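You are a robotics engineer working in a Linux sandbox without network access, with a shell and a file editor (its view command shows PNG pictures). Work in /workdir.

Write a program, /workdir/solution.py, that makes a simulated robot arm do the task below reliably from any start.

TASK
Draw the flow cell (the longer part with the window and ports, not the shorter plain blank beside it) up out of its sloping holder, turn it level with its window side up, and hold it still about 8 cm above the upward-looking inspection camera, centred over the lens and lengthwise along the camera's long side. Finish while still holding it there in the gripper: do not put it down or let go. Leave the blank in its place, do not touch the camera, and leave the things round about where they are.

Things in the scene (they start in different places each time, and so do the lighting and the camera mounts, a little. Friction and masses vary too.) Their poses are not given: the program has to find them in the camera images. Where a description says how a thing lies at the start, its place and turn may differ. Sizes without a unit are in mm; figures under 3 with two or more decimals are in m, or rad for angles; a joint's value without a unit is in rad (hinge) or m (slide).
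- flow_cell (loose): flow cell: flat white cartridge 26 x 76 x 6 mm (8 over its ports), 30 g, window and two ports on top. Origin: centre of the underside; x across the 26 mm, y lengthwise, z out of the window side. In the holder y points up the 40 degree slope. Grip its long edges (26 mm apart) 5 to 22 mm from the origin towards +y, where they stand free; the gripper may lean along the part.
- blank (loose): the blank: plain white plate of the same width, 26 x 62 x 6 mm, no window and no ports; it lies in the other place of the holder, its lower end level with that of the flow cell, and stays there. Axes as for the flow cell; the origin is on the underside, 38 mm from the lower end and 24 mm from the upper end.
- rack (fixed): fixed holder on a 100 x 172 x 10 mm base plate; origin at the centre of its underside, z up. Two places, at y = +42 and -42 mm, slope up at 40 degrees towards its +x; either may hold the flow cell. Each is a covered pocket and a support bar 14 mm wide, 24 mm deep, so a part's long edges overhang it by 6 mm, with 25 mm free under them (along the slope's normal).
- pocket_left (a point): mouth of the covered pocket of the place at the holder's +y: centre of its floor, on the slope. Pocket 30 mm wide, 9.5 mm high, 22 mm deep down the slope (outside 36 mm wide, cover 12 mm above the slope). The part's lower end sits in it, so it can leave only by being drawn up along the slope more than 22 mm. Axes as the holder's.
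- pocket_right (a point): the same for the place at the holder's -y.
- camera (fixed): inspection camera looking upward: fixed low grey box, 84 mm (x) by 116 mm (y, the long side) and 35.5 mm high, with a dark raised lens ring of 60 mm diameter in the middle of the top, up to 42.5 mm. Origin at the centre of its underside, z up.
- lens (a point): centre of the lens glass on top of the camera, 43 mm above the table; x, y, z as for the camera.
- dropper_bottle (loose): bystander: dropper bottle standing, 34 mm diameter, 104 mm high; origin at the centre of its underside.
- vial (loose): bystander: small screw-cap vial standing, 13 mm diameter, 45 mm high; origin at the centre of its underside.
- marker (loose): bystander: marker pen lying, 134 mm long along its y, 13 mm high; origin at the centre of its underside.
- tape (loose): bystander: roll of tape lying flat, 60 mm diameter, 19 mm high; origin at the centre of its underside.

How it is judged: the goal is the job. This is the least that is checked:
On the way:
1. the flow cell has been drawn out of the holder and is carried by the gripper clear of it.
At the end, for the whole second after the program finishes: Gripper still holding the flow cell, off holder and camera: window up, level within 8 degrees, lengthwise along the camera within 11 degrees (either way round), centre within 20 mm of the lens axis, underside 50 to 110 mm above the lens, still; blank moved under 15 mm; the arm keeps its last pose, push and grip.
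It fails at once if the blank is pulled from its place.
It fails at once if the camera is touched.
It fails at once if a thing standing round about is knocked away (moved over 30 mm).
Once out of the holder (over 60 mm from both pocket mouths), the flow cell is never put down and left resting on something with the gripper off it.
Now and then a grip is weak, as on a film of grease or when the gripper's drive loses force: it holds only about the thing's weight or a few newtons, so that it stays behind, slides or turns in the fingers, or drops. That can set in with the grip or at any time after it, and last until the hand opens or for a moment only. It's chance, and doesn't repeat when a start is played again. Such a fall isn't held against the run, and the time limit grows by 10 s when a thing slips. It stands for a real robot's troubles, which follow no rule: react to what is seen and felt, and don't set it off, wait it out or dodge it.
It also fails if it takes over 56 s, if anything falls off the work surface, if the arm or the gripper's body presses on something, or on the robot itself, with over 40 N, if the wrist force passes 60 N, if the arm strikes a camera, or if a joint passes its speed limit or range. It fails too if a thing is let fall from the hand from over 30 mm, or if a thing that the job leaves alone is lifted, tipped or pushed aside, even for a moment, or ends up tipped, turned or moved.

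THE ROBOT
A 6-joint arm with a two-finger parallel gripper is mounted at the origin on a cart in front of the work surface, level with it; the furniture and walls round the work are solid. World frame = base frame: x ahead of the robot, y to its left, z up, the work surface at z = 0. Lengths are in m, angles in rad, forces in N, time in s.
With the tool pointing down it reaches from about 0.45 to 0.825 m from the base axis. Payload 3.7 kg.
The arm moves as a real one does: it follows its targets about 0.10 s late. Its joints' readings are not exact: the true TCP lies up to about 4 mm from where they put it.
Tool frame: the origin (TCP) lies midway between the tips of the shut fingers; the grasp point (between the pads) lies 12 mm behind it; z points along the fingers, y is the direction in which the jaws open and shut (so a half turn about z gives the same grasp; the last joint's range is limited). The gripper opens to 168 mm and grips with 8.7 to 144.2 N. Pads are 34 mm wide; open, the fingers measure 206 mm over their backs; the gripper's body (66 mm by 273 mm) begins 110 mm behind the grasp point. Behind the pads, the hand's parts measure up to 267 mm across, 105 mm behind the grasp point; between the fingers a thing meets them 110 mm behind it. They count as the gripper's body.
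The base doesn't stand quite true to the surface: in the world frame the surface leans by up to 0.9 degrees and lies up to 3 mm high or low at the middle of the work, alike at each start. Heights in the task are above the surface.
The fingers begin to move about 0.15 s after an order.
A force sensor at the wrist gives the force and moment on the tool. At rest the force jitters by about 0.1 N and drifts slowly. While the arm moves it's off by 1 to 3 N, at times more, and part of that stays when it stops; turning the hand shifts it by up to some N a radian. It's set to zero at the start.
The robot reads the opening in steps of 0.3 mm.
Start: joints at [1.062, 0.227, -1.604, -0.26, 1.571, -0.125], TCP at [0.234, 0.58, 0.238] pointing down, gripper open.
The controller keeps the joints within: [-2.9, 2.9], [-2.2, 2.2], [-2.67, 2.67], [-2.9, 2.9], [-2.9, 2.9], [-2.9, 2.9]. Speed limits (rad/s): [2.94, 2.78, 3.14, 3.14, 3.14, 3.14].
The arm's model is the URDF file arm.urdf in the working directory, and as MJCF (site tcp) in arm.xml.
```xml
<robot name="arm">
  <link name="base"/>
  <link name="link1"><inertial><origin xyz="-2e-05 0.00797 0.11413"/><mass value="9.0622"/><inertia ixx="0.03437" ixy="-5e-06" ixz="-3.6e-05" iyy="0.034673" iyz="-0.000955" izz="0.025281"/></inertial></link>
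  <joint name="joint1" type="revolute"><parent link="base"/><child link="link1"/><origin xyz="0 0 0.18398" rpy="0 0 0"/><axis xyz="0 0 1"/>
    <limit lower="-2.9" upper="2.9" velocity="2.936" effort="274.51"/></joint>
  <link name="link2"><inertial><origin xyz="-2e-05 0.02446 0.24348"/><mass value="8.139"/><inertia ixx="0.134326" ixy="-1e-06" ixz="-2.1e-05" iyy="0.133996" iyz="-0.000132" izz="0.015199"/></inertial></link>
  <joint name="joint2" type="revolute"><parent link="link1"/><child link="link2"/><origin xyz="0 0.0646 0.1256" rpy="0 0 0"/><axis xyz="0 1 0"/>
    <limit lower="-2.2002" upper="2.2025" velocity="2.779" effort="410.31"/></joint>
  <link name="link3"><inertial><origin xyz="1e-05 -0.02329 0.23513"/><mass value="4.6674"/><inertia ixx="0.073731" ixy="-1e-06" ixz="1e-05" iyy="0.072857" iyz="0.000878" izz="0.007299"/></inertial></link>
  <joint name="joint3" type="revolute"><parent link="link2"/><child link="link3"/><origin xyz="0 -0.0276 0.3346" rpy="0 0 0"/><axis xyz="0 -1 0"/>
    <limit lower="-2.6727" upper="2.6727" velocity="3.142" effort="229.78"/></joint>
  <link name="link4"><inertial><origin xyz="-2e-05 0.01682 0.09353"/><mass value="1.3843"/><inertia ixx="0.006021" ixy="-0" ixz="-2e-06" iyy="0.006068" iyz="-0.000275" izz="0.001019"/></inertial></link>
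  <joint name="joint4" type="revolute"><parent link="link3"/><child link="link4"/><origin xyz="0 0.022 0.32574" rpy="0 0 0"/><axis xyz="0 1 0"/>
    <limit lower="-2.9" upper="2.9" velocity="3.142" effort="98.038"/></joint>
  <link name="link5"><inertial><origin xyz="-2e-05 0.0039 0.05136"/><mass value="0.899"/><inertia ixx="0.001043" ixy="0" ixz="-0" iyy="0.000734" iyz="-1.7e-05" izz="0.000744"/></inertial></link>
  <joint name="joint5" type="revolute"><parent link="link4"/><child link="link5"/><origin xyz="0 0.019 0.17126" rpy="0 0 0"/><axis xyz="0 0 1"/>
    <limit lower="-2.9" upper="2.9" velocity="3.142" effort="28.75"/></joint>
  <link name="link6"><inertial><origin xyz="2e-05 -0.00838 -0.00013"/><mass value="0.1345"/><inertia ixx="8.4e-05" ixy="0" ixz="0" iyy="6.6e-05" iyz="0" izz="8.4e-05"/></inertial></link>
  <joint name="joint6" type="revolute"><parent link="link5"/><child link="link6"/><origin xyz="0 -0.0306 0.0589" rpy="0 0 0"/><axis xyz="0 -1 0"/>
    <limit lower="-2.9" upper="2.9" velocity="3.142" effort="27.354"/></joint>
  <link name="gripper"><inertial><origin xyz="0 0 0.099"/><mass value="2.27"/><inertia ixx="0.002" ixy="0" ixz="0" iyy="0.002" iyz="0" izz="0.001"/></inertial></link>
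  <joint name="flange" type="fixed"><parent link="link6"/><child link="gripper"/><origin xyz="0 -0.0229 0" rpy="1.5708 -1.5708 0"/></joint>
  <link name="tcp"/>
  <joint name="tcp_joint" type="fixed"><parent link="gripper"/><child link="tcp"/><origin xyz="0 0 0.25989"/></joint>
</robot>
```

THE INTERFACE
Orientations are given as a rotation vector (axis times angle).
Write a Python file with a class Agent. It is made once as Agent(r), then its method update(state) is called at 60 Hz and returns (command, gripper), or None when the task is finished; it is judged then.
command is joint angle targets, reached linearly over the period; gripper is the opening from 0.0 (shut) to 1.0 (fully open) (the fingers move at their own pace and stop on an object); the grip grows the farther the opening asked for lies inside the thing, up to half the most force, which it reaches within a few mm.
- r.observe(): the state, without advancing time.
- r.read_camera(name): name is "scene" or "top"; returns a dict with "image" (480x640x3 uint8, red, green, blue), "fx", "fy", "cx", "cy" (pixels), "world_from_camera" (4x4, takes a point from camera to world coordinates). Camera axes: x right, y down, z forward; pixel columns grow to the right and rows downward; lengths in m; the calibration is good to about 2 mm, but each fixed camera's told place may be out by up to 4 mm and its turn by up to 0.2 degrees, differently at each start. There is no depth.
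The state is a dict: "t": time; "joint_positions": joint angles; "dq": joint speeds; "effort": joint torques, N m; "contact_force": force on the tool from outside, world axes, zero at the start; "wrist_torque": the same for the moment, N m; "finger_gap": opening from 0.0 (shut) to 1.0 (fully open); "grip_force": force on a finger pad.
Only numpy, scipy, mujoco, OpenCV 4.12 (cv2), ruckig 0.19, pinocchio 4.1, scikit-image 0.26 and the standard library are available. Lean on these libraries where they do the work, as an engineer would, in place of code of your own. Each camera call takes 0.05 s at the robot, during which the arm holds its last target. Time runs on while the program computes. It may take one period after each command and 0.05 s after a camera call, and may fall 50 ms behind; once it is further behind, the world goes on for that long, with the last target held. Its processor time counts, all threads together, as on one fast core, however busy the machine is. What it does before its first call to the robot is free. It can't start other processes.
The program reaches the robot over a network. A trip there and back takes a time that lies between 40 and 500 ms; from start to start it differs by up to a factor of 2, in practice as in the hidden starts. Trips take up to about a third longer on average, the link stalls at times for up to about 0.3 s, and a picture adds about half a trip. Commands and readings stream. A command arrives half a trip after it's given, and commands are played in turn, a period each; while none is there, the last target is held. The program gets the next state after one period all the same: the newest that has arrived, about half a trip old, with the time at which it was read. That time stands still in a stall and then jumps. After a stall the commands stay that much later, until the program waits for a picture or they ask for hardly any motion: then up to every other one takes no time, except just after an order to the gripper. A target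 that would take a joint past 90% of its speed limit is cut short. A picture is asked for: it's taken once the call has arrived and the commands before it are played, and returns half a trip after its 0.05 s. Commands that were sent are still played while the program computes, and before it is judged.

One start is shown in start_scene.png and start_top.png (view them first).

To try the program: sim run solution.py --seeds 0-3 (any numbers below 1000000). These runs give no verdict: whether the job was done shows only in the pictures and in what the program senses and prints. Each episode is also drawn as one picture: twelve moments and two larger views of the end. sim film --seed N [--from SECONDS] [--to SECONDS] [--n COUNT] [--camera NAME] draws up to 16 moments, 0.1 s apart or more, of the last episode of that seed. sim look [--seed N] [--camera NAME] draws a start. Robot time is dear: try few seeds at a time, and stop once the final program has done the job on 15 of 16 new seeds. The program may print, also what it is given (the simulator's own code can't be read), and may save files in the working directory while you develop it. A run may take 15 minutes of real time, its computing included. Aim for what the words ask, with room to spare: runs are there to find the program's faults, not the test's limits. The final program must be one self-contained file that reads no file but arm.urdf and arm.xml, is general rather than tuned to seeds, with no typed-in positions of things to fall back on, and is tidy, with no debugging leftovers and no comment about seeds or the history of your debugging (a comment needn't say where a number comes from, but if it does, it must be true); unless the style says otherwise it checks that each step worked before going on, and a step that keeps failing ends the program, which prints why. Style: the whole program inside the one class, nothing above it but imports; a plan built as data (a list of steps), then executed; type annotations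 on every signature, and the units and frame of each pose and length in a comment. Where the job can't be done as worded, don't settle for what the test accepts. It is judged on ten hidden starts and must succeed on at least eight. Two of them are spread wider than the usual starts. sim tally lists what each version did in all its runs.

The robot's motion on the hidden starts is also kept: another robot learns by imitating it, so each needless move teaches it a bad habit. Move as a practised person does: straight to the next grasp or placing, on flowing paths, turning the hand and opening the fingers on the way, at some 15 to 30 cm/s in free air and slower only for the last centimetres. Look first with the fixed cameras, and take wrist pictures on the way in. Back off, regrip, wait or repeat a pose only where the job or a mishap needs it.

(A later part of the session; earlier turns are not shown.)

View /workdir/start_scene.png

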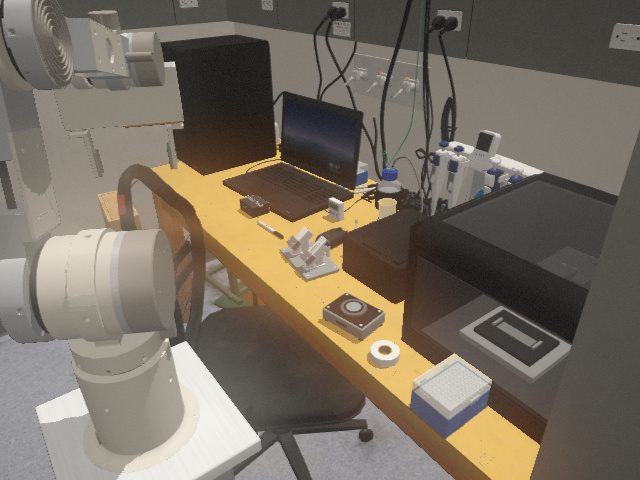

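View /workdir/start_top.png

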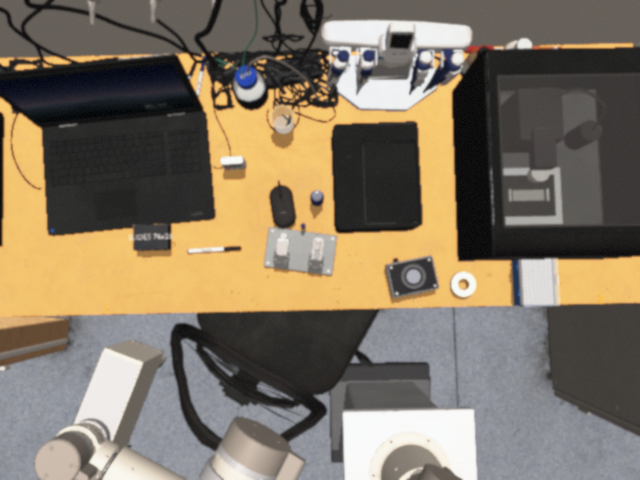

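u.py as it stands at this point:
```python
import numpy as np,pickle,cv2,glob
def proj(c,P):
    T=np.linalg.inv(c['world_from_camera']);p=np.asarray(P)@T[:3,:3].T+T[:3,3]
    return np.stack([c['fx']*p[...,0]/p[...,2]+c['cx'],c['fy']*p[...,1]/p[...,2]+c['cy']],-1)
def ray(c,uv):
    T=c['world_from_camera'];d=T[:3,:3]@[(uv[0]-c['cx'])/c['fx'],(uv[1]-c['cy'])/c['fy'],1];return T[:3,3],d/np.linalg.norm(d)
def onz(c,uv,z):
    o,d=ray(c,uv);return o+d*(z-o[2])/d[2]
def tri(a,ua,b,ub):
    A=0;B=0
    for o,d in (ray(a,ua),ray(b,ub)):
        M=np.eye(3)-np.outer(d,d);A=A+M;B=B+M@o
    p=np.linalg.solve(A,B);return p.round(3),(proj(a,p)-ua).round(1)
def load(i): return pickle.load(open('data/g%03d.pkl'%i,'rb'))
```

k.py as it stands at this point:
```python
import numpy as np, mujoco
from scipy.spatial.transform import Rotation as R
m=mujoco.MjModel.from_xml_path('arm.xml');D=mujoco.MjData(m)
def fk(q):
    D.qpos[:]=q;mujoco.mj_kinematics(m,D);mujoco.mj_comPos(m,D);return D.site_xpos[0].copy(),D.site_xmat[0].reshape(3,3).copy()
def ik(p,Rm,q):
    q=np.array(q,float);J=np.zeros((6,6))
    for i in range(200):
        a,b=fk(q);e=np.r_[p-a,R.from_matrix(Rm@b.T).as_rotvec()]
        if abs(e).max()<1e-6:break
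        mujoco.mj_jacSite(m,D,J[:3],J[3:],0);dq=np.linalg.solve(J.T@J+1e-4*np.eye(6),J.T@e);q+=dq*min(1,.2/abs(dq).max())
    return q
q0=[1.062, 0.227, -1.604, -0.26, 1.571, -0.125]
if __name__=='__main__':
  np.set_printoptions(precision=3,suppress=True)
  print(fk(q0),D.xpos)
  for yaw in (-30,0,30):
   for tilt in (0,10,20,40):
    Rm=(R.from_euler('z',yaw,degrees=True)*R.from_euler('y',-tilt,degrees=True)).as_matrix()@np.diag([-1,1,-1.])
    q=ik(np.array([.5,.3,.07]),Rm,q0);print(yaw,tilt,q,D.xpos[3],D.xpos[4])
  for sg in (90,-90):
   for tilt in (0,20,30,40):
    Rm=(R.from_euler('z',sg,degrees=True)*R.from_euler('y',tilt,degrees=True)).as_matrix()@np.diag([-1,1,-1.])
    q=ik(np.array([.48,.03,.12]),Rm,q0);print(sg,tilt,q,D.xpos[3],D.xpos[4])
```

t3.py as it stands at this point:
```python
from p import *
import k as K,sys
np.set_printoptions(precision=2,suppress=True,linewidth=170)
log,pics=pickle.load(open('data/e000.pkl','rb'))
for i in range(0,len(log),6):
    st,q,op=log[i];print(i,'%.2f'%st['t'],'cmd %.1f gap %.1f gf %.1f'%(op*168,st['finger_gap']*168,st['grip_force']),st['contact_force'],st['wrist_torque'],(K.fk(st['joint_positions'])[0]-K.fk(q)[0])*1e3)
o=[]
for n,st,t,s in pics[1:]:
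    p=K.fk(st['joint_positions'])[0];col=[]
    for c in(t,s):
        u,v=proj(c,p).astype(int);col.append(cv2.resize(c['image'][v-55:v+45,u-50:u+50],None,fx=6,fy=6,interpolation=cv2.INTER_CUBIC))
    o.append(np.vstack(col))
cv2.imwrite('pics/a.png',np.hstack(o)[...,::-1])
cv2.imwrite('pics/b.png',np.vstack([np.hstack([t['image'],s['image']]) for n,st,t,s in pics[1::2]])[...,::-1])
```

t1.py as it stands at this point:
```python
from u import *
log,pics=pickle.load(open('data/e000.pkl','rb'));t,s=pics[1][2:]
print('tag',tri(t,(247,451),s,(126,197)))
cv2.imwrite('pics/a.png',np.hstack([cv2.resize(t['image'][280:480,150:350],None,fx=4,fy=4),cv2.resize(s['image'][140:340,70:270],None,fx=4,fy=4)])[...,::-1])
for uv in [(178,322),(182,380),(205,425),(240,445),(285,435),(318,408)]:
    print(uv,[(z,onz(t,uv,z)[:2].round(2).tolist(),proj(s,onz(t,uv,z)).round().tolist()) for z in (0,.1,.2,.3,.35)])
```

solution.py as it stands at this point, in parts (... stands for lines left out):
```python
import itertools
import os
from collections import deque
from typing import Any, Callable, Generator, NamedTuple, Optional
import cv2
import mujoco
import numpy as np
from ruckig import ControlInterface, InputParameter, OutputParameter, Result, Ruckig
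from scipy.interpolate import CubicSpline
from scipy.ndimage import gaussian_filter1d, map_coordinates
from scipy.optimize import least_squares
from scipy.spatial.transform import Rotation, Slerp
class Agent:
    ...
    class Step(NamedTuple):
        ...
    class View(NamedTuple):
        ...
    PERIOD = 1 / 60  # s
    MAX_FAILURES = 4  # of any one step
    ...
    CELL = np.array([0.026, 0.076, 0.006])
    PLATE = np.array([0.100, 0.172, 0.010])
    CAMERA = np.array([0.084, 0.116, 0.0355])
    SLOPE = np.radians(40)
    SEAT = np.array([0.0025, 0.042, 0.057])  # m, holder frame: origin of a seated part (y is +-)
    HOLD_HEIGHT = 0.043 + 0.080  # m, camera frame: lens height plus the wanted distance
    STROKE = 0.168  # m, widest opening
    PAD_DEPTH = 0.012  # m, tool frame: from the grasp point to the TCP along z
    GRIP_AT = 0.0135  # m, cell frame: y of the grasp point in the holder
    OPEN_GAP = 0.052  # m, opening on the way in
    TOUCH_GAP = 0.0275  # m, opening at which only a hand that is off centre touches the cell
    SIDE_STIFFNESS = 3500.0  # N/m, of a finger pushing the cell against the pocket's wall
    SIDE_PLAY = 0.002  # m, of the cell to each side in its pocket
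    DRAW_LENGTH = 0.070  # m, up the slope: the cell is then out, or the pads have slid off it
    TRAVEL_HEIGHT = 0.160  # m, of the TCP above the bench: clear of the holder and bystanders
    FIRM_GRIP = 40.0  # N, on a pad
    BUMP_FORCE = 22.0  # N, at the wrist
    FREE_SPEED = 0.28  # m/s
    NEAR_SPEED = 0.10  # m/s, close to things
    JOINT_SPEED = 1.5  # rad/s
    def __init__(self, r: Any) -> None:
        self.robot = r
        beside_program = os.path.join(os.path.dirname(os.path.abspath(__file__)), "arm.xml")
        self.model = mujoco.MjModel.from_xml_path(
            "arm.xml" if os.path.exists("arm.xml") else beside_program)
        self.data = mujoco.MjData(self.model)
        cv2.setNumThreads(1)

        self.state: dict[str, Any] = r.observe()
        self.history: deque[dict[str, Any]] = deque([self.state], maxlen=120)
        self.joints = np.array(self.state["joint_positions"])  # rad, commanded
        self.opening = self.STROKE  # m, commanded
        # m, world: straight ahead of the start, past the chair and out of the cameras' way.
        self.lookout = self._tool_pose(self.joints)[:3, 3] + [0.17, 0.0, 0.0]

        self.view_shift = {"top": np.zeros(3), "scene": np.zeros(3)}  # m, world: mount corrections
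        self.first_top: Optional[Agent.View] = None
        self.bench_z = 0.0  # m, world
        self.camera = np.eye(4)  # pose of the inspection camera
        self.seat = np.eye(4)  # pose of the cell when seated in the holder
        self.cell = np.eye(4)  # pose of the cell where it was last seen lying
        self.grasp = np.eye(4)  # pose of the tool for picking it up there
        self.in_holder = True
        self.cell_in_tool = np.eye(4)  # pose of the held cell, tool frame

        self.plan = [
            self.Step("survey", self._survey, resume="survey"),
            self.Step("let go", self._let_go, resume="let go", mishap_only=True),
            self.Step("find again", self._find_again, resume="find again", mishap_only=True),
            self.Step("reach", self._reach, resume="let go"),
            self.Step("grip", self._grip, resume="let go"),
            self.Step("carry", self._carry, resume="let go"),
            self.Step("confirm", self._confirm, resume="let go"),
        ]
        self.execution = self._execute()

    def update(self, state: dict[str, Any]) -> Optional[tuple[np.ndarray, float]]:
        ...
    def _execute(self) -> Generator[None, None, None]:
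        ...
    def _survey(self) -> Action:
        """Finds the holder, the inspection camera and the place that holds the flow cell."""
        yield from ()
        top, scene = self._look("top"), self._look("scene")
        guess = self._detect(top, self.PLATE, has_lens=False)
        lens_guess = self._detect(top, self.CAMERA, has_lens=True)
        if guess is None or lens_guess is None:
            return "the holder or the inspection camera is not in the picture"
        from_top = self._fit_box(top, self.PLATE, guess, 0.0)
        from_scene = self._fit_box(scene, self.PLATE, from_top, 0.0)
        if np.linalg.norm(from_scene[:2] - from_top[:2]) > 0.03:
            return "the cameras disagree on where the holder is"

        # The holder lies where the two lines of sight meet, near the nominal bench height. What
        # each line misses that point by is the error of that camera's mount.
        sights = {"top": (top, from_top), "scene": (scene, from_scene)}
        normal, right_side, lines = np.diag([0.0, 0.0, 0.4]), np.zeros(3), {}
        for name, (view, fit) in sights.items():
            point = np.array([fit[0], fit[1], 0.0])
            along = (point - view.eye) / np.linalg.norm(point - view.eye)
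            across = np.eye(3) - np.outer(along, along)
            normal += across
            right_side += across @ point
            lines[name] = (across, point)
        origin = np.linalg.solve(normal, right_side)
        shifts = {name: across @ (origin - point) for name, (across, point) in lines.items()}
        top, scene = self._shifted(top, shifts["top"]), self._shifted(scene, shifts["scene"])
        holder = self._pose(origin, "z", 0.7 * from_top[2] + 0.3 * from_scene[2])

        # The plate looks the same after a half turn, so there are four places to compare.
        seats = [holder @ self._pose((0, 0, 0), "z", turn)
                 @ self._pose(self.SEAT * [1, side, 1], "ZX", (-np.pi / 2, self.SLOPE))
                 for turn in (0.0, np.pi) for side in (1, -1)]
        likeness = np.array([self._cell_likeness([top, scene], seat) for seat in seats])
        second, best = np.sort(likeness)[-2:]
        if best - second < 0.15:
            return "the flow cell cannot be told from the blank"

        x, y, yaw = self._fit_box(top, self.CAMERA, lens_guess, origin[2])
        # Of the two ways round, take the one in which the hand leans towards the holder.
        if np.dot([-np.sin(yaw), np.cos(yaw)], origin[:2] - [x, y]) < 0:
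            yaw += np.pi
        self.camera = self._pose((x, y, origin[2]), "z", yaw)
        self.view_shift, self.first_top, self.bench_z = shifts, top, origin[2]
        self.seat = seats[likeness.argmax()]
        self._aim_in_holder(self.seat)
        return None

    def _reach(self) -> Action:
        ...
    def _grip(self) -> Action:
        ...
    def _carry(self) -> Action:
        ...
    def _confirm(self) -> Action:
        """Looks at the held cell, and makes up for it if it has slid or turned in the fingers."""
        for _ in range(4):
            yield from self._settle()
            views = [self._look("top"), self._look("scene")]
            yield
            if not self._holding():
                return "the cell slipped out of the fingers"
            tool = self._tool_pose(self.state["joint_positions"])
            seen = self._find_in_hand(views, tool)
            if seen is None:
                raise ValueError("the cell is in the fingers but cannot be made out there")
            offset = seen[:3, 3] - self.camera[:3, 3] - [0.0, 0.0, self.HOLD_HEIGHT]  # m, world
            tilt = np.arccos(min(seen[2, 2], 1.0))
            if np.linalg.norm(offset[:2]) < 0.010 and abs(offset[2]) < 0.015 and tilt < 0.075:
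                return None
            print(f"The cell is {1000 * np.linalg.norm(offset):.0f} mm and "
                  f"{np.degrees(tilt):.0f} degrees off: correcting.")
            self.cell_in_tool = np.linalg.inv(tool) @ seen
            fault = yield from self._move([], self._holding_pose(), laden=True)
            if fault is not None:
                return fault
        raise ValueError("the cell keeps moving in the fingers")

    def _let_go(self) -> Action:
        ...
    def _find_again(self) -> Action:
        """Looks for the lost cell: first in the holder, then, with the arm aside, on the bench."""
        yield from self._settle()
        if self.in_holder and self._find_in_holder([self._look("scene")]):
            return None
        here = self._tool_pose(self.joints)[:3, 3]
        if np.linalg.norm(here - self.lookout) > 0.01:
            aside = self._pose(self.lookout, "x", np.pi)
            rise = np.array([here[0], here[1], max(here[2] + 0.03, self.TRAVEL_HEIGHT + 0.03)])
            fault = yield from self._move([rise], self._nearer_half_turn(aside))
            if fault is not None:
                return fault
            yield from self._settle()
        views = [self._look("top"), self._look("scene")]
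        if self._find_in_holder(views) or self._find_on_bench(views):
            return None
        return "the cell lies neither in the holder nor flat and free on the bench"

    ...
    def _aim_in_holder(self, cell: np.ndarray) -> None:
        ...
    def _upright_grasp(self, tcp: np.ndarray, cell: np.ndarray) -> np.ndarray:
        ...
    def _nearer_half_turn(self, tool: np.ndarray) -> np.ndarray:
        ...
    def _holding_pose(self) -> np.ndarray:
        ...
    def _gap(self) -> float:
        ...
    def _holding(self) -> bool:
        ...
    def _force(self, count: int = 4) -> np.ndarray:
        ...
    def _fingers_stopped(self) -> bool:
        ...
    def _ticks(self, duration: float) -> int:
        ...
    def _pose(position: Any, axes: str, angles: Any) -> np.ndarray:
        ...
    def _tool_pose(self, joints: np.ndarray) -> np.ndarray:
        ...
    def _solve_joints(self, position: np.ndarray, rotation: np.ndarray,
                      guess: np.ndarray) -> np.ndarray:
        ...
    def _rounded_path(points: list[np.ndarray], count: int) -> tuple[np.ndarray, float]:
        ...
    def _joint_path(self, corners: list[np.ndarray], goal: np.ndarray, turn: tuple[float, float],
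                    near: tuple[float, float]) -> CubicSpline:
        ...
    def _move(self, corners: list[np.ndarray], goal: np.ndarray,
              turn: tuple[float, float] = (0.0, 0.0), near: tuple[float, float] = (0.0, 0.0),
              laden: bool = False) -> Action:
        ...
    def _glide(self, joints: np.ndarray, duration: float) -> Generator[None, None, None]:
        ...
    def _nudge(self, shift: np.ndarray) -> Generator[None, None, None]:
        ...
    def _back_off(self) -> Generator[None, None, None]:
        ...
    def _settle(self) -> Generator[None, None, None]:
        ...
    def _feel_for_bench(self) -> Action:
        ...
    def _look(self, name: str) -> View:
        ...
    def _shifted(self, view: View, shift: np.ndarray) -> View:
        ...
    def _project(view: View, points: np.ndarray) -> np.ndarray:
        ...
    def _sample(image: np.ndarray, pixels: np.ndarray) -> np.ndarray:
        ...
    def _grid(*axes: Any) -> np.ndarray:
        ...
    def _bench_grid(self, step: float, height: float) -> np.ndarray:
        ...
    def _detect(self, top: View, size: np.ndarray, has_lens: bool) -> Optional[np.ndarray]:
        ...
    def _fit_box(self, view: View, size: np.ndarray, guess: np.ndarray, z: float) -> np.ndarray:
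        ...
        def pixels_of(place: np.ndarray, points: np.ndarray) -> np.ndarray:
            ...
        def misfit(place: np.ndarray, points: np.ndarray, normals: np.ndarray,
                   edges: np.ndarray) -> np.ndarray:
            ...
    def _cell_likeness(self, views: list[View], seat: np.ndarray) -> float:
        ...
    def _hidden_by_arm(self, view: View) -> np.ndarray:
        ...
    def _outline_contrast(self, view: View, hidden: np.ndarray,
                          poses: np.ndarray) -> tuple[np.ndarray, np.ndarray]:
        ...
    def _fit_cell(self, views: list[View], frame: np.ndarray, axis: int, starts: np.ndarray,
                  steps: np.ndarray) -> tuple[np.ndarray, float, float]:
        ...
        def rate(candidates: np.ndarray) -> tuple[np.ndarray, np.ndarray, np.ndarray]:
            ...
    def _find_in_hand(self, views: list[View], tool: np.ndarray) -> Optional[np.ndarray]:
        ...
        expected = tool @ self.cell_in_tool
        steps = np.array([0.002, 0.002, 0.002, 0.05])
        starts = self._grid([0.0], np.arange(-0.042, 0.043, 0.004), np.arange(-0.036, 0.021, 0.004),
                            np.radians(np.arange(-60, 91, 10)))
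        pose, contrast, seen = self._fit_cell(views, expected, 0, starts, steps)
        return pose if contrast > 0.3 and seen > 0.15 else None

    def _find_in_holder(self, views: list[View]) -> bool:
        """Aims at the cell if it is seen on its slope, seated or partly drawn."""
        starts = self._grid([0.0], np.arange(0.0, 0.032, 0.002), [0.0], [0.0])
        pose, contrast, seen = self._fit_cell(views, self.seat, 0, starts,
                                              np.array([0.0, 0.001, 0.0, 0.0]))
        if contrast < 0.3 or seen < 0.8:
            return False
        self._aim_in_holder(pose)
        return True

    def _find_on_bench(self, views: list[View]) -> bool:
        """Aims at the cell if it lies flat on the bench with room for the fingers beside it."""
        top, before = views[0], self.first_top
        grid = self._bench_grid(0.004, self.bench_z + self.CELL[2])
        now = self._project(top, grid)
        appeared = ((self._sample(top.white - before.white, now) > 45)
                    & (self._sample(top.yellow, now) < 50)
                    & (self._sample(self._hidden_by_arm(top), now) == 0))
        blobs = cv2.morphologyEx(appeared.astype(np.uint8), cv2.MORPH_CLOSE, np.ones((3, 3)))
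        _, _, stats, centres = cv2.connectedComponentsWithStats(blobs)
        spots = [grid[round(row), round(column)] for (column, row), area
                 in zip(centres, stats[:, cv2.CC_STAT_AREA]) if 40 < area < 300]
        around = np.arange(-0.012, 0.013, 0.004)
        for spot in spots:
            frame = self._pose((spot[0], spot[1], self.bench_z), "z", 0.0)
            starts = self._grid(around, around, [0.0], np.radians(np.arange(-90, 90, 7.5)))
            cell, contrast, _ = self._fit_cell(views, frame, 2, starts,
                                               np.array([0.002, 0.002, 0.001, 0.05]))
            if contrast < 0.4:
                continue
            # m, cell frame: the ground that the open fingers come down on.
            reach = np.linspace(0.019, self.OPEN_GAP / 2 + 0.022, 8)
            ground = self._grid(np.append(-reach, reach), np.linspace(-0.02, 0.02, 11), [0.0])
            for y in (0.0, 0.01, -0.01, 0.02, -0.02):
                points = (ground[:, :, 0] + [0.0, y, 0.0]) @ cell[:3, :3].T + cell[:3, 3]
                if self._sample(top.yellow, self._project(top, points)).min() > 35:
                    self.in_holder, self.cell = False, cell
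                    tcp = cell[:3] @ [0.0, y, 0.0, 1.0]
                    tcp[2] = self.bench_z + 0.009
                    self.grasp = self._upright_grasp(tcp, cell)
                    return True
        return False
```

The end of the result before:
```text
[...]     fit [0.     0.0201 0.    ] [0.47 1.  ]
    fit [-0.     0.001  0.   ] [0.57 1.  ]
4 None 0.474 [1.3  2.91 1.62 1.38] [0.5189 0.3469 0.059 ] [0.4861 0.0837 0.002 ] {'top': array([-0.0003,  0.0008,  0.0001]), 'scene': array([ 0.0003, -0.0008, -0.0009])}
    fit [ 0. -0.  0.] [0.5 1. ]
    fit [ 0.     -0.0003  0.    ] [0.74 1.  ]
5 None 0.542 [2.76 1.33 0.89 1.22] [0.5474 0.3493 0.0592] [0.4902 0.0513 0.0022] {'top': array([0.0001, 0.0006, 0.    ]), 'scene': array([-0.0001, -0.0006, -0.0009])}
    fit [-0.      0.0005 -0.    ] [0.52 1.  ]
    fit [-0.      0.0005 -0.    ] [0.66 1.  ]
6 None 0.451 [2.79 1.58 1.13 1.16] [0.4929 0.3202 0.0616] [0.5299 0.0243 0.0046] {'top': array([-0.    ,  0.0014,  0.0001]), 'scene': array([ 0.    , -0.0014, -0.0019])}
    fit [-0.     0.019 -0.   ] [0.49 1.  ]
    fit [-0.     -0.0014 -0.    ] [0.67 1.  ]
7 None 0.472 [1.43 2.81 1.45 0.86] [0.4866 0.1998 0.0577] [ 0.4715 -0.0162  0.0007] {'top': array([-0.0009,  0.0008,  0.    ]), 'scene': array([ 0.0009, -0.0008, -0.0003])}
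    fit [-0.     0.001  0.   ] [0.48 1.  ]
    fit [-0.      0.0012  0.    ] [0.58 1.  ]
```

```bash
cd /workdir; python3 - <<'E'
s=open('solution.py').read()
a=s.index('    def _find_in_holder');b=s.index('    def _find_on_bench')
s=s[:a]+'''    def _find_in_holder(self, views: dict[str, View]) -> bool:
        """Aims at the cell if it shows on its slope as it first did, seated or partly drawn."""
        # m, cell frame: the part of the face that stands out of the pocket, and a little beyond.
        patch = self._grid(np.linspace(-0.010, 0.010, 9), np.linspace(-0.012, 0.043, 40),
                           [self.CELL[2]])[:, :, 0] @ self.seat[:3, :3].T + self.seat[:3, 3]
        slides = np.arange(0.0, 0.036, 0.001)  # m, up the slope
        matches = []
        for name, view in views.items():
            pixels = [self._project(view, patch + slide * self.seat[:3, 1]) for slide in slides]
            if self._sample(self._hidden_by_arm(view), pixels[0]).max() > 0:
                continue
            first = self._sample(self.first_views[name].white, pixels[0])
            matches.append([cv2.matchTemplate(self._sample(view.white, shifted), first,
                                              cv2.TM_CCOEFF_NORMED)[0, 0] for shifted in pixels])
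        match = np.mean(matches, axis=0) if matches else np.zeros(1)
        if match.max() < 0.7:
            return False
        self._aim_in_holder(self.seat @ self._pose((0, slides[match.argmax()], 0), "z", 0.0))
        return True

'''+s[b:]
s=s.replace('''    def _find_on_bench(self, views: list[View])''','''    def _find_on_bench(self, views: dict[str, View])''')
s=s.replace('top, before = views[0], self.first_top','top, before = views["top"], self.first_views["top"]')
s=s.replace('cell, contrast, _ = self._fit_cell(views, frame','cell, contrast, _ = self._fit_cell(list(views.values()), frame')
s=s.replace('self.first_top: Optional[Agent.View] = None','self.first_views: dict[str, Agent.View] = {}')
s=s.replace('self.view_shift, self.first_top, self.bench_z = shifts, top, origin[2]','self.view_shift, self.bench_z = shifts, origin[2]\n        self.first_views = {"top": top, "scene": scene}')
s=s.replace('self._find_in_holder([self._look("scene")])','self._find_in_holder({"scene": self._look("scene")})')
s=s.replace('''        views = [self._look("top"), self._look("scene")]
        if self._find_in_holder''','''        views = {name: self._look(name) for name in ("top", "scene")}
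        if self._find_in_holder''')
open('solution.py','w').write(s)
E
cat > dbg_tail.py <<'E'

import pickle, glob
Base=Agent
class Rec:
    def __init__(s,r,a): s.r=r;s.a=a;s.pics=[]
    def observe(s): return s.r.observe()
    def read_camera(s,n):
        c=s.r.read_camera(n);s.pics.append((n,s.a.state,c));return c
class Agent(Base):
    def __init__(s,r):
        s.log=[];s.cur='';Base.__init__(s,Rec(r,s))
        def wrap(st):
            def f():
                s.cur=st.name;print('%s@%.1f'%(st.name,s.state['t']),end=' ');return (yield from st.action())
            return st._replace(action=f)
        s.plan=[wrap(x) for x in s.plan]
    def _nudge(s,sh):
        print('nudge',(sh*1e3).round(1),end=' ');return Base._nudge(s,sh)
    def _fit_cell(s,v,fr,*x):
        r=Base._fit_cell(s,v,fr,*x);d=np.linalg.inv(fr)@r[0]
        print('\nfit',(d[:3,3]*1e3).round(1),np.degrees(Rotation.from_matrix(d[:3,:3]).as_rotvec()).round(1),np.round(r[1:],2));return r
    def tamper(s,o): return o
    def update(s,st):
        o=Base.update(s,st)
        if o is None:
            n=len(glob.glob('data/r*'));print('saved',n,'seat',s.seat[:3,3].round(3),'cam',s.camera[:3,3].round(3))
            pickle.dump((s.log,s.robot.pics),open('data/r%03d.pkl'%n,'wb'))
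        else:
            o=s.tamper(o);s.log.append((st,o[0],o[1],s.cur))
        return o
E
cat solution.py dbg_tail.py > dbg.py; sim run dbg.py --seeds 1-4
```

```text
seed 1: ran (10.02 s, 0.15 s of it while the program computed)
  peaks (forces smoothed over 0.04 s; joint_speed as a share of its limit): {'wrist_N': 4.09, 'joint_speed': 0.48}
  printed:
    survey@0.0 reach@0.0 grip@3.8 nudge [ 0.3 -2.8  0. ] carry@4.9 confirm@7.5 
    fit [ 2.2 -0.8  0.7] [-0.7 -0.  -0. ] [0.86 0.73]
    Done: the flow cell is held over the inspection camera.
    saved 0 seat [0.541 0.212 0.059] cam [0.463 0.004 0.002]
seed 2: ran (10.6 s, 0.43 s of it while the program computed)
  peaks (forces smoothed over 0.04 s; joint_speed as a share of its limit): {'wrist_N': 15.47, 'joint_speed': 0.48}
  printed:
    survey@0.0 reach@0.0 grip@3.9 carry@5.0 confirm@7.6 
    fit [ 1.5 -1.8  3.6] [ 2.3 -0.  -0. ] [0.82 0.75]
    Done: the flow cell is held over the inspection camera.
    saved 2 seat [0.502 0.322 0.059] cam [0.484 0.114 0.002]
seed 3: ran (9.56 s, 0.06 s of it while the program computed)
  peaks (forces smoothed over 0.04 s; joint_speed as a share of its limit): {'wrist_N': 3.42, 'joint_speed': 0.48}
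  printed:
    survey@0.0 reach@0.0 grip@3.4 carry@4.4 confirm@7.1 
    fit [ 0.3 -4.5  1.5] [ 0.3 -0.  -0. ] [0.88 0.84]
    Done: the flow cell is held over the inspection camera.
    saved 1 seat [0.506 0.315 0.059] cam [0.458 0.015 0.002]
seed 4: ran (11.31 s, 0.07 s of it while the program computed)
  peaks (forces smoothed over 0.04 s; joint_speed as a share of its limit): {'wrist_N': 5.31, 'joint_speed': 0.34}
  printed:
    survey@0.0 reach@0.0 grip@3.4 carry@4.6 confirm@7.2 
    fit [ -1.8 -17.7  -2.8] [-0.9 -0.   0. ] [0.88 0.83]
    The cell is 18 mm and 1 degrees off: correcting.
    
    fit [ 0.3 -0.2  0.3] [ 0.7 -0.  -0. ] [0.86 0.85]
    Done: the flow cell is held over the inspection camera.
    saved 3 seat [0.519 0.347 0.059] cam [0.486 0.084 0.002]
seed 1 drawn, picture: /workdir/pics/film_13_1.png
seed 2 drawn, picture: /workdir/pics/film_13_2.png
seed 3 drawn, picture: /workdir/pics/film_13_3.png
seed 4 drawn, picture: /workdir/pics/film_13_4.png
4 run
```

View /workdir/pics/film_13_4.png

```bash
cd /workdir; cat > lg.py <<'E'
from u import *
import k as K,sys
np.set_printoptions(precision=1,suppress=True,linewidth=170)
log,pics=pickle.load(open('data/r%03d.pkl'%int(sys.argv[1]),'rb'))
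t0,t1=map(float,sys.argv[2:4]);step=int(sys.argv[4]) if len(sys.argv)>4 else 6
for i in range(1,len(log),step):
    st,q,op,n=log[i]
    if t0<=st['t']<=t1:print(n,'%.2f'%st['t'],'cmd %.1f gap %.1f gf %.1f'%(op*168,st['finger_gap']*168,st['grip_force']),st['contact_force'],K.fk(st['joint_positions'])[0]*1e3,'v %.2f w %.2f'%(np.linalg.norm(K.fk(q)[0]-K.fk(log[i-1][1])[0])*60,abs(q-log[i-1][1]).max()*60))
E
cat > crop.py <<'E'
from u import *
import k as K,sys
o=[]
for a in sys.argv[1:]:
  log,pics=pickle.load(open('data/r%03d.pkl'%int(a),'rb'))
  for n,st,c in pics[2:]:
    p=K.fk(st['joint_positions'])[0];u,v=proj(c,p).astype(int);im=cv2.getRectSubPix(c['image'],(100,100),(float(u),float(v)))
    im=cv2.resize(im,None,fx=4,fy=4,interpolation=cv2.INTER_CUBIC);cv2.putText(im,'%s %.1f'%(a,st['t']),(5,20),0,.7,(255,0,0),2);o.append(im)
while len(o)%4:o.append(o[0]*0)
cv2.imwrite('pics/a.png',np.vstack([np.hstack(o[i:i+4]) for i in range(0,len(o),4)])[...,::-1])
E
python3 lg.py 3 0 12; python3 lg.py 2 3.8 6.2; python3 crop.py 3 0 2
```

View /workdir/pics/a.png

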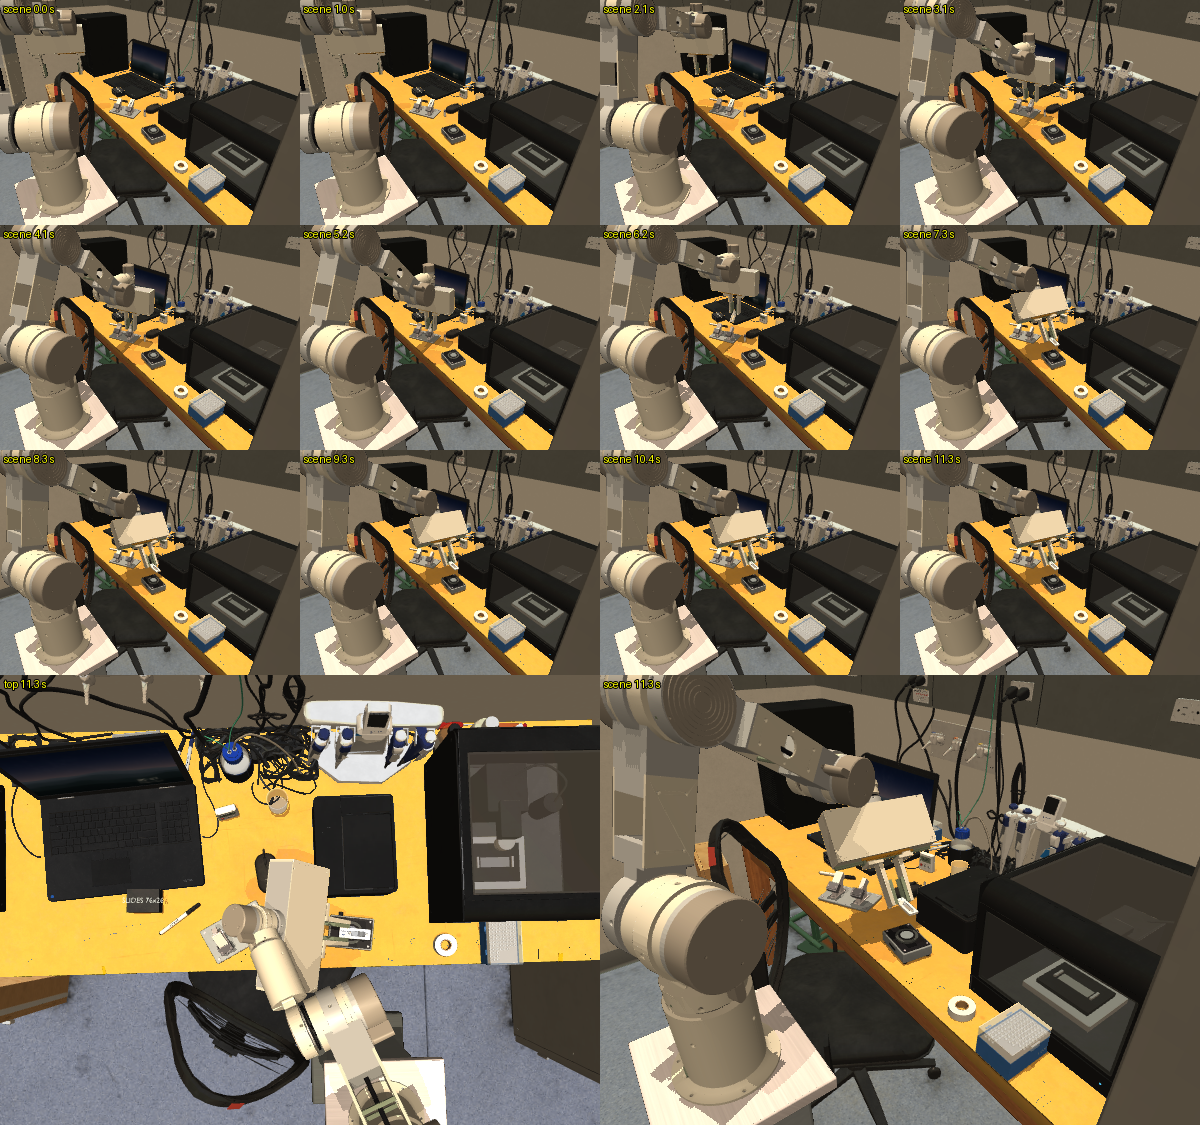

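```text
reach 0.68 cmd 52.0 gap 168.1 gf 0.0 [0.  0.1 0. ] [233.8 579.1 237.6] v 0.00 w 0.00
reach 0.78 cmd 52.0 gap 168.1 gf 0.0 [-0.  -0.2 -0. ] [233.8 579.1 237.6] v 0.03 w 0.04
reach 0.88 cmd 52.0 gap 168.1 gf 0.0 [ 0.   0.1 -0. ] [233.8 579.1 237.6] v 0.08 w 0.12
reach 0.97 cmd 52.0 gap 168.1 gf 0.0 [-0.  -0.   0.1] [233.8 579.1 237.6] v 0.15 w 0.23
reach 1.07 cmd 52.0 gap 162.6 gf 0.0 [-0.8  0.2  0.1] [234.3 579.  237.3] v 0.22 w 0.35
reach 1.18 cmd 52.0 gap 148.6 gf 0.0 [-1.8  0.5 -0.1] [238.4 579.2 237.6] v 0.27 w 0.47
reach 1.27 cmd 52.0 gap 134.4 gf 0.0 [-1.8  0.  -0. ] [247.9 579.5 238.2] v 0.28 w 0.50
reach 1.38 cmd 52.0 gap 117.6 gf 0.0 [-0.4  0.4 -0.6] [267.4 579.5 238.3] v 0.28 w 0.39
reach 1.47 cmd 52.0 gap 103.3 gf 0.0 [-0.3  0.3 -1.3] [289.6 579.3 238. ] v 0.28 w 0.40
reach 1.57 cmd 52.0 gap 86.5 gf 0.0 [-0.1 -0.   0.6] [319.6 578.8 237.5] v 0.28 w 0.41
reach 1.68 cmd 52.0 gap 69.4 gf 0.0 [0.2 1.6 0.3] [349.8 574.8 235.1] v 0.28 w 0.41
reach 1.78 cmd 52.0 gap 55.4 gf 0.0 [ 1.4  0.8 -0.5] [375.4 564.5 231.2] v 0.28 w 0.41
reach 1.88 cmd 52.0 gap 52.6 gf 0.0 [ 2.6  0.6 -0.9] [397.  551.1 228.3] v 0.28 w 0.41
reach 1.98 cmd 52.0 gap 52.1 gf 0.0 [0.8 1.2 1.1] [416.9 534.3 224.9] v 0.28 w 0.42
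reach 2.06 cmd 52.0 gap 52.1 gf 0.0 [1.3 1.1 1.2] [431.7 517.5 220.6] v 0.28 w 0.41
reach 2.18 cmd 52.0 gap 52.1 gf 0.0 [0.4 0.5 0.9] [451.7 489.4 214.1] v 0.28 w 0.40
reach 2.27 cmd 52.0 gap 52.1 gf 0.0 [-0.3  0.5 -0.2] [464.6 467.8 209.2] v 0.28 w 0.46
reach 2.38 cmd 52.0 gap 52.1 gf 0.0 [ 0.9 -0.1 -0.3] [477.6 443.9 203.3] v 0.27 w 0.57
reach 2.48 cmd 52.0 gap 52.1 gf 0.0 [ 0.1 -0.6  1.1] [491.4 418.6 194.7] v 0.25 w 0.64
reach 2.58 cmd 52.0 gap 52.1 gf 0.0 [ 0.3 -0.3  0.2] [502.7 398.  184.6] v 0.20 w 0.59
reach 2.68 cmd 52.0 gap 52.1 gf 0.0 [ 0.4 -0.3  2.3] [515.  376.  169.2] v 0.16 w 0.45
reach 2.77 cmd 52.0 gap 52.1 gf 0.0 [ 0.2 -1.5  1.6] [523.1 361.3 151.7] v 0.12 w 0.35
reach 2.88 cmd 52.0 gap 52.1 gf 0.0 [ 0.6 -1.1 -0.8] [527.6 351.7 129.6] v 0.10 w 0.29
reach 2.98 cmd 52.0 gap 52.1 gf 0.0 [ 0.4  1.  -1.6] [528.1 348.6 108.8] v 0.08 w 0.22
reach 3.07 cmd 52.0 gap 52.1 gf 0.0 [ 0.1  0.1 -1.6] [527.7 348.5  94.1] v 0.05 w 0.15
reach 3.17 cmd 52.0 gap 52.1 gf 0.0 [0.4 0.1 0.2] [527.8 348.7  82.1] v 0.03 w 0.07
reach 3.27 cmd 52.0 gap 52.1 gf 0.0 [ 0.8  0.3 -0.3] [527.7 349.   71.8] v 0.01 w 0.02
reach 3.38 cmd 52.0 gap 52.1 gf 0.0 [ 0.7  0.8 -0.5] [527.  349.6  64.2] v 0.00 w 0.00
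grip 3.47 cmd 27.5 gap 52.1 gf 0.0 [ 0.3  0.3 -0.8] [526.7 350.1  60.6] v 0.00 w 0.00
grip 3.56 cmd 27.5 gap 52.1 gf 0.0 [ 0.1  0.5 -0.3] [526.5 350.5  58.7] v 0.00 w 0.00
grip 3.68 cmd 27.5 gap 52.1 gf 0.0 [0.2 0.5 0.1] [526.7 350.9  58.5] v 0.00 w 0.00
grip 3.77 cmd 27.5 gap 51.8 gf 0.0 [0.1 0.5 0.2] [526.6 351.   58.5] v 0.00 w 0.00
grip 3.88 cmd 27.5 gap 41.2 gf 0.0 [0.  0.6 0. ] [526.5 350.9  58.4] v 0.00 w 0.00
grip 3.97 cmd 27.5 gap 30.0 gf 0.1 [0.1 0.5 0.1] [526.5 350.9  58.4] v 0.00 w 0.00
grip 3.97 cmd 27.5 gap 30.0 gf 0.1 [0.1 0.5 0.1] [526.5 350.9  58.4] v 0.00 w 0.00
grip 4.18 cmd 0.0 gap 27.5 gf 0.8 [ 1.5 -0.7  0.8] [526.7 350.8  58.5] v 0.00 w 0.00
grip 4.26 cmd 0.0 gap 27.5 gf 0.9 [ 1.6 -0.6  0.8] [526.7 350.8  58.4] v 0.00 w 0.00
grip 4.38 cmd 0.0 gap 27.5 gf 0.8 [ 1.3 -0.7  1.9] [526.7 350.8  58.4] v 0.00 w 0.00
grip 4.48 cmd 0.0 gap 27.5 gf 0.9 [ 1.4 -0.8  1.8] [526.6 350.8  58.3] v 0.00 w 0.00
grip 4.58 cmd 0.0 gap 27.5 gf 0.9 [ 1.5 -0.8  2. ] [526.6 350.8  58.2] v 0.00 w 0.00
carry 4.67 cmd 0.0 gap 25.4 gf 72.0 [ 2.1 -1.5  2.4] [527.  350.1  58.3] v 0.00 w 0.01
carry 4.78 cmd 0.0 gap 25.4 gf 72.0 [ 2.3 -1.5  2.2] [527.  350.1  58.3] v 0.02 w 0.06
carry 4.86 cmd 0.0 gap 25.9 gf 12.8 [ 3.3 -3.1  1. ] [527.  350.   58.2] v 0.04 w 0.14
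carry 4.97 cmd 0.0 gap 26.4 gf 0.6 [ 0.3 -0.2 -0.1] [526.6 350.3  57.9] v 0.07 w 0.22
carry 5.08 cmd 0.0 gap 26.7 gf 0.6 [ 0.1 -0.1 -0.3] [526.3 350.4  57.7] v 0.09 w 0.30
carry 5.18 cmd 0.0 gap 26.9 gf 0.6 [-0.1 -0.4 -0.8] [527.2 351.1  58.8] v 0.10 w 0.34
carry 5.28 cmd 0.0 gap 26.9 gf 0.6 [-0.1 -0.3 -0.2] [530.1 352.9  61.9] v 0.10 w 0.35
carry 5.38 cmd 0.0 gap 26.7 gf 0.6 [-0.7 -0.  -0.4] [535.3 355.7  67.4] v 0.11 w 0.35
carry 5.48 cmd 0.0 gap 25.1 gf 72.0 [ 0.1 -0.6 -1. ] [541.4 358.8  73.7] v 0.13 w 0.39
carry 5.58 cmd 0.0 gap 25.1 gf 72.0 [0.4 0.9 0.1] [548.  362.4  80.5] v 0.16 w 0.48
carry 5.67 cmd 0.0 gap 25.1 gf 72.0 [0.3 0.2 0. ] [553.8 365.7  86.9] v 0.16 w 0.50
carry 5.77 cmd 0.0 gap 25.1 gf 72.0 [ 0.1  0.1 -0.5] [559.3 368.6  94.1] v 0.14 w 0.33
carry 5.88 cmd 0.0 gap 25.1 gf 72.0 [-0.3  0.1 -1.3] [565.8 372.1 105.5] v 0.18 w 0.40
carry 5.98 cmd 0.0 gap 25.1 gf 72.0 [ 0.9  0.1 -1.2] [569.8 374.3 119. ] v 0.27 w 0.80
carry 6.08 cmd 0.0 gap 25.1 gf 72.0 [0.9 2.6 1.1] [571.  374.8 133.5] v 0.28 w 0.99
carry 6.18 cmd 0.0 gap 25.1 gf 72.0 [-0.   2.4  1.4] [568.4 367.1 145.9] v 0.28 w 1.06
carry 6.28 cmd 0.0 gap 25.1 gf 72.0 [-0.7  1.5  0.4] [563.7 351.2 150.5] v 0.28 w 1.07
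carry 6.38 cmd 0.0 gap 25.1 gf 72.0 [ 1.  -0.5  0.9] [556.  323.3 151.7] v 0.28 w 1.02
carry 6.47 cmd 0.0 gap 25.1 gf 72.0 [-0.7 -1.9 -0.6] [549.5 300.2 150.6] v 0.28 w 0.95
carry 6.58 cmd 0.0 gap 25.1 gf 72.0 [-0.1  1.1 -0.3] [541.5 271.2 147.6] v 0.28 w 0.85
carry 6.68 cmd 0.0 gap 25.1 gf 72.0 [-0.2 -0.   0.2] [533.3 242.2 142.9] v 0.27 w 0.74
carry 6.78 cmd 0.0 gap 25.1 gf 72.0 [ 0.5  0.7 -1.8] [525.7 216.2 138.4] v 0.23 w 0.71
carry 6.88 cmd 0.0 gap 25.1 gf 72.0 [ 0.9  1.6 -0.8] [518.4 192.5 133.8] v 0.16 w 0.52
carry 6.97 cmd 0.0 gap 25.1 gf 72.0 [ 1.8  0.5 -0.4] [510.  168.4 129. ] v 0.09 w 0.30
carry 7.08 cmd 0.0 gap 25.1 gf 72.0 [-0.4  0.6 -1.9] [500.5 139.8 124.5] v 0.03 w 0.10
carry 7.18 cmd 0.0 gap 25.1 gf 72.0 [-0.3 -0.9 -0.7] [494.1 118.5 121.9] v 0.00 w 0.01
confirm 7.28 cmd 0.0 gap 25.1 gf 72.0 [-0.3 -1.   0.1] [490.2 104.  120.6] v 0.00 w 0.00
confirm 7.38 cmd 0.0 gap 25.1 gf 72.0 [-0.4 -1.3 -0.1] [487.8  94.  119.7] v 0.00 w 0.00
confirm 7.48 cmd 0.0 gap 25.1 gf 72.0 [-0.  -0.6  0.2] [487.3  90.6 119.2] v 0.00 w 0.00
confirm 8.29 cmd 0.0 gap 25.1 gf 72.0 [ 0.3  0.4 -0.1] [486.8  89.5 118.8] v 0.00 w 0.01
confirm 8.38 cmd 0.0 gap 25.1 gf 72.0 [ 0.4  0.5 -0.2] [486.8  89.5 118.8] v 0.03 w 0.10
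confirm 8.48 cmd 0.0 gap 25.1 gf 72.0 [ 0.2  0.4 -0.1] [486.8  89.5 118.8] v 0.06 w 0.14
confirm 8.58 cmd 0.0 gap 25.1 gf 72.0 [ 0.3  0.5 -0.1] [486.8  89.5 118.8] v 0.06 w 0.14
confirm 8.68 cmd 0.0 gap 25.1 gf 72.0 [ 0.  -0.4 -0.6] [486.9  89.7 119.1] v 0.02 w 0.07
confirm 8.78 cmd 0.0 gap 25.1 gf 72.0 [0.5 0.  0.3] [488.2  93.4 120.3] v 0.00 w 0.00
confirm 8.88 cmd 0.0 gap 25.1 gf 72.0 [0.4 0.6 0.4] [489.8  99.9 121.2] v 0.00 w 0.00
confirm 8.99 cmd 0.0 gap 25.1 gf 72.0 [0.5 1.  0.1] [491.  105.4 121.9] v 0.00 w 0.00
confirm 9.08 cmd 0.0 gap 25.1 gf 72.0 [0.3 0.7 0.3] [491.1 107.  121.9] v 0.00 w 0.00
reach 3.83 cmd 52.0 gap 52.1 gf 0.0 [-0.5 -0.2  0. ] [511.7 321.6  74.4] v 0.00 w 0.01
grip 3.92 cmd 27.5 gap 52.1 gf 0.0 [-0.1  0.  -0.3] [511.5 321.8  67.5] v 0.00 w 0.00
grip 4.03 cmd 27.5 gap 52.1 gf 0.0 [ 0.  -0.4 -0.9] [510.9 322.5  61.6] v 0.00 w 0.00
grip 4.13 cmd 27.5 gap 52.1 gf 0.0 [-0.3 -0.3 -0.3] [510.6 323.1  59. ] v 0.00 w 0.00
grip 4.23 cmd 27.5 gap 52.1 gf 0.0 [-0.5 -0.3  0.2] [510.7 323.5  58.6] v 0.00 w 0.00
grip 4.33 cmd 27.5 gap 51.8 gf 0.0 [-0.  -0.3  0.2] [510.7 323.6  58.7] v 0.00 w 0.00
grip 4.41 cmd 27.5 gap 44.5 gf 0.0 [-0.2 -0.3  0.3] [510.6 323.6  58.6] v 0.00 w 0.00
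grip 4.52 cmd 27.5 gap 30.6 gf 0.0 [ 0.1 -0.7  0.3] [510.6 323.6  58.6] v 0.00 w 0.00
grip 4.63 cmd 0.0 gap 27.7 gf 0.7 [ 0.6 -1.5  1. ] [510.6 323.5  58.6] v 0.00 w 0.00
grip 4.72 cmd 0.0 gap 27.5 gf 0.8 [ 0.5 -1.9  1.4] [510.6 323.5  58.6] v 0.00 w 0.00
grip 4.83 cmd 0.0 gap 27.5 gf 0.8 [ 0.4 -1.8  1.4] [510.6 323.4  58.6] v 0.00 w 0.00
grip 4.92 cmd 0.0 gap 27.5 gf 0.9 [ 0.5 -1.9  2.1] [510.6 323.4  58.5] v 0.00 w 0.00
carry 5.03 cmd 0.0 gap 25.4 gf 72.8 [-8.2 -9.1 12.3] [510.9 322.9  58.4] v 0.00 w 0.00
carry 5.10 cmd 0.0 gap 25.4 gf 72.0 [-6.6 -5.8 12.9] [510.9 322.8  58.4] v 0.01 w 0.02
carry 5.23 cmd 0.0 gap 25.4 gf 72.0 [-6.7 -5.8 13. ] [510.9 322.8  58.4] v 0.03 w 0.08
carry 5.33 cmd 0.0 gap 25.4 gf 72.0 [-6.7 -5.8 12.9] [510.9 322.8  58.4] v 0.05 w 0.15
carry 5.40 cmd 0.0 gap 25.4 gf 72.0 [-6.7 -5.8 12.9] [510.9 322.8  58.4] v 0.08 w 0.23
carry 5.53 cmd 0.0 gap 25.4 gf 72.0 [-6.8 -5.8 12.9] [510.9 322.8  58.4] v 0.09 w 0.29
carry 5.62 cmd 0.0 gap 25.4 gf 72.0 [-3.1 -4.5  0.6] [510.9 322.8  58.5] v 0.10 w 0.31
carry 5.73 cmd 0.0 gap 25.4 gf 72.0 [-0.7 -5.8 -1.6] [512.9 323.3  60.5] v 0.10 w 0.31
carry 5.83 cmd 0.0 gap 25.4 gf 72.0 [-0.9 -4.6 -1.6] [517.2 324.1  64.3] v 0.11 w 0.33
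carry 5.93 cmd 0.0 gap 25.4 gf 72.0 [-1.  -5.2 -1.8] [524.6 325.5  71.2] v 0.14 w 0.42
carry 6.03 cmd 0.0 gap 25.4 gf 72.0 [-0.4  0.5  0.4] [531.6 328.   78.2] v 0.18 w 0.53
carry 6.11 cmd 0.0 gap 25.4 gf 72.0 [-0.2 -0.2 -0.2] [537.9 329.2  84.3] v 0.15 w 0.57
```

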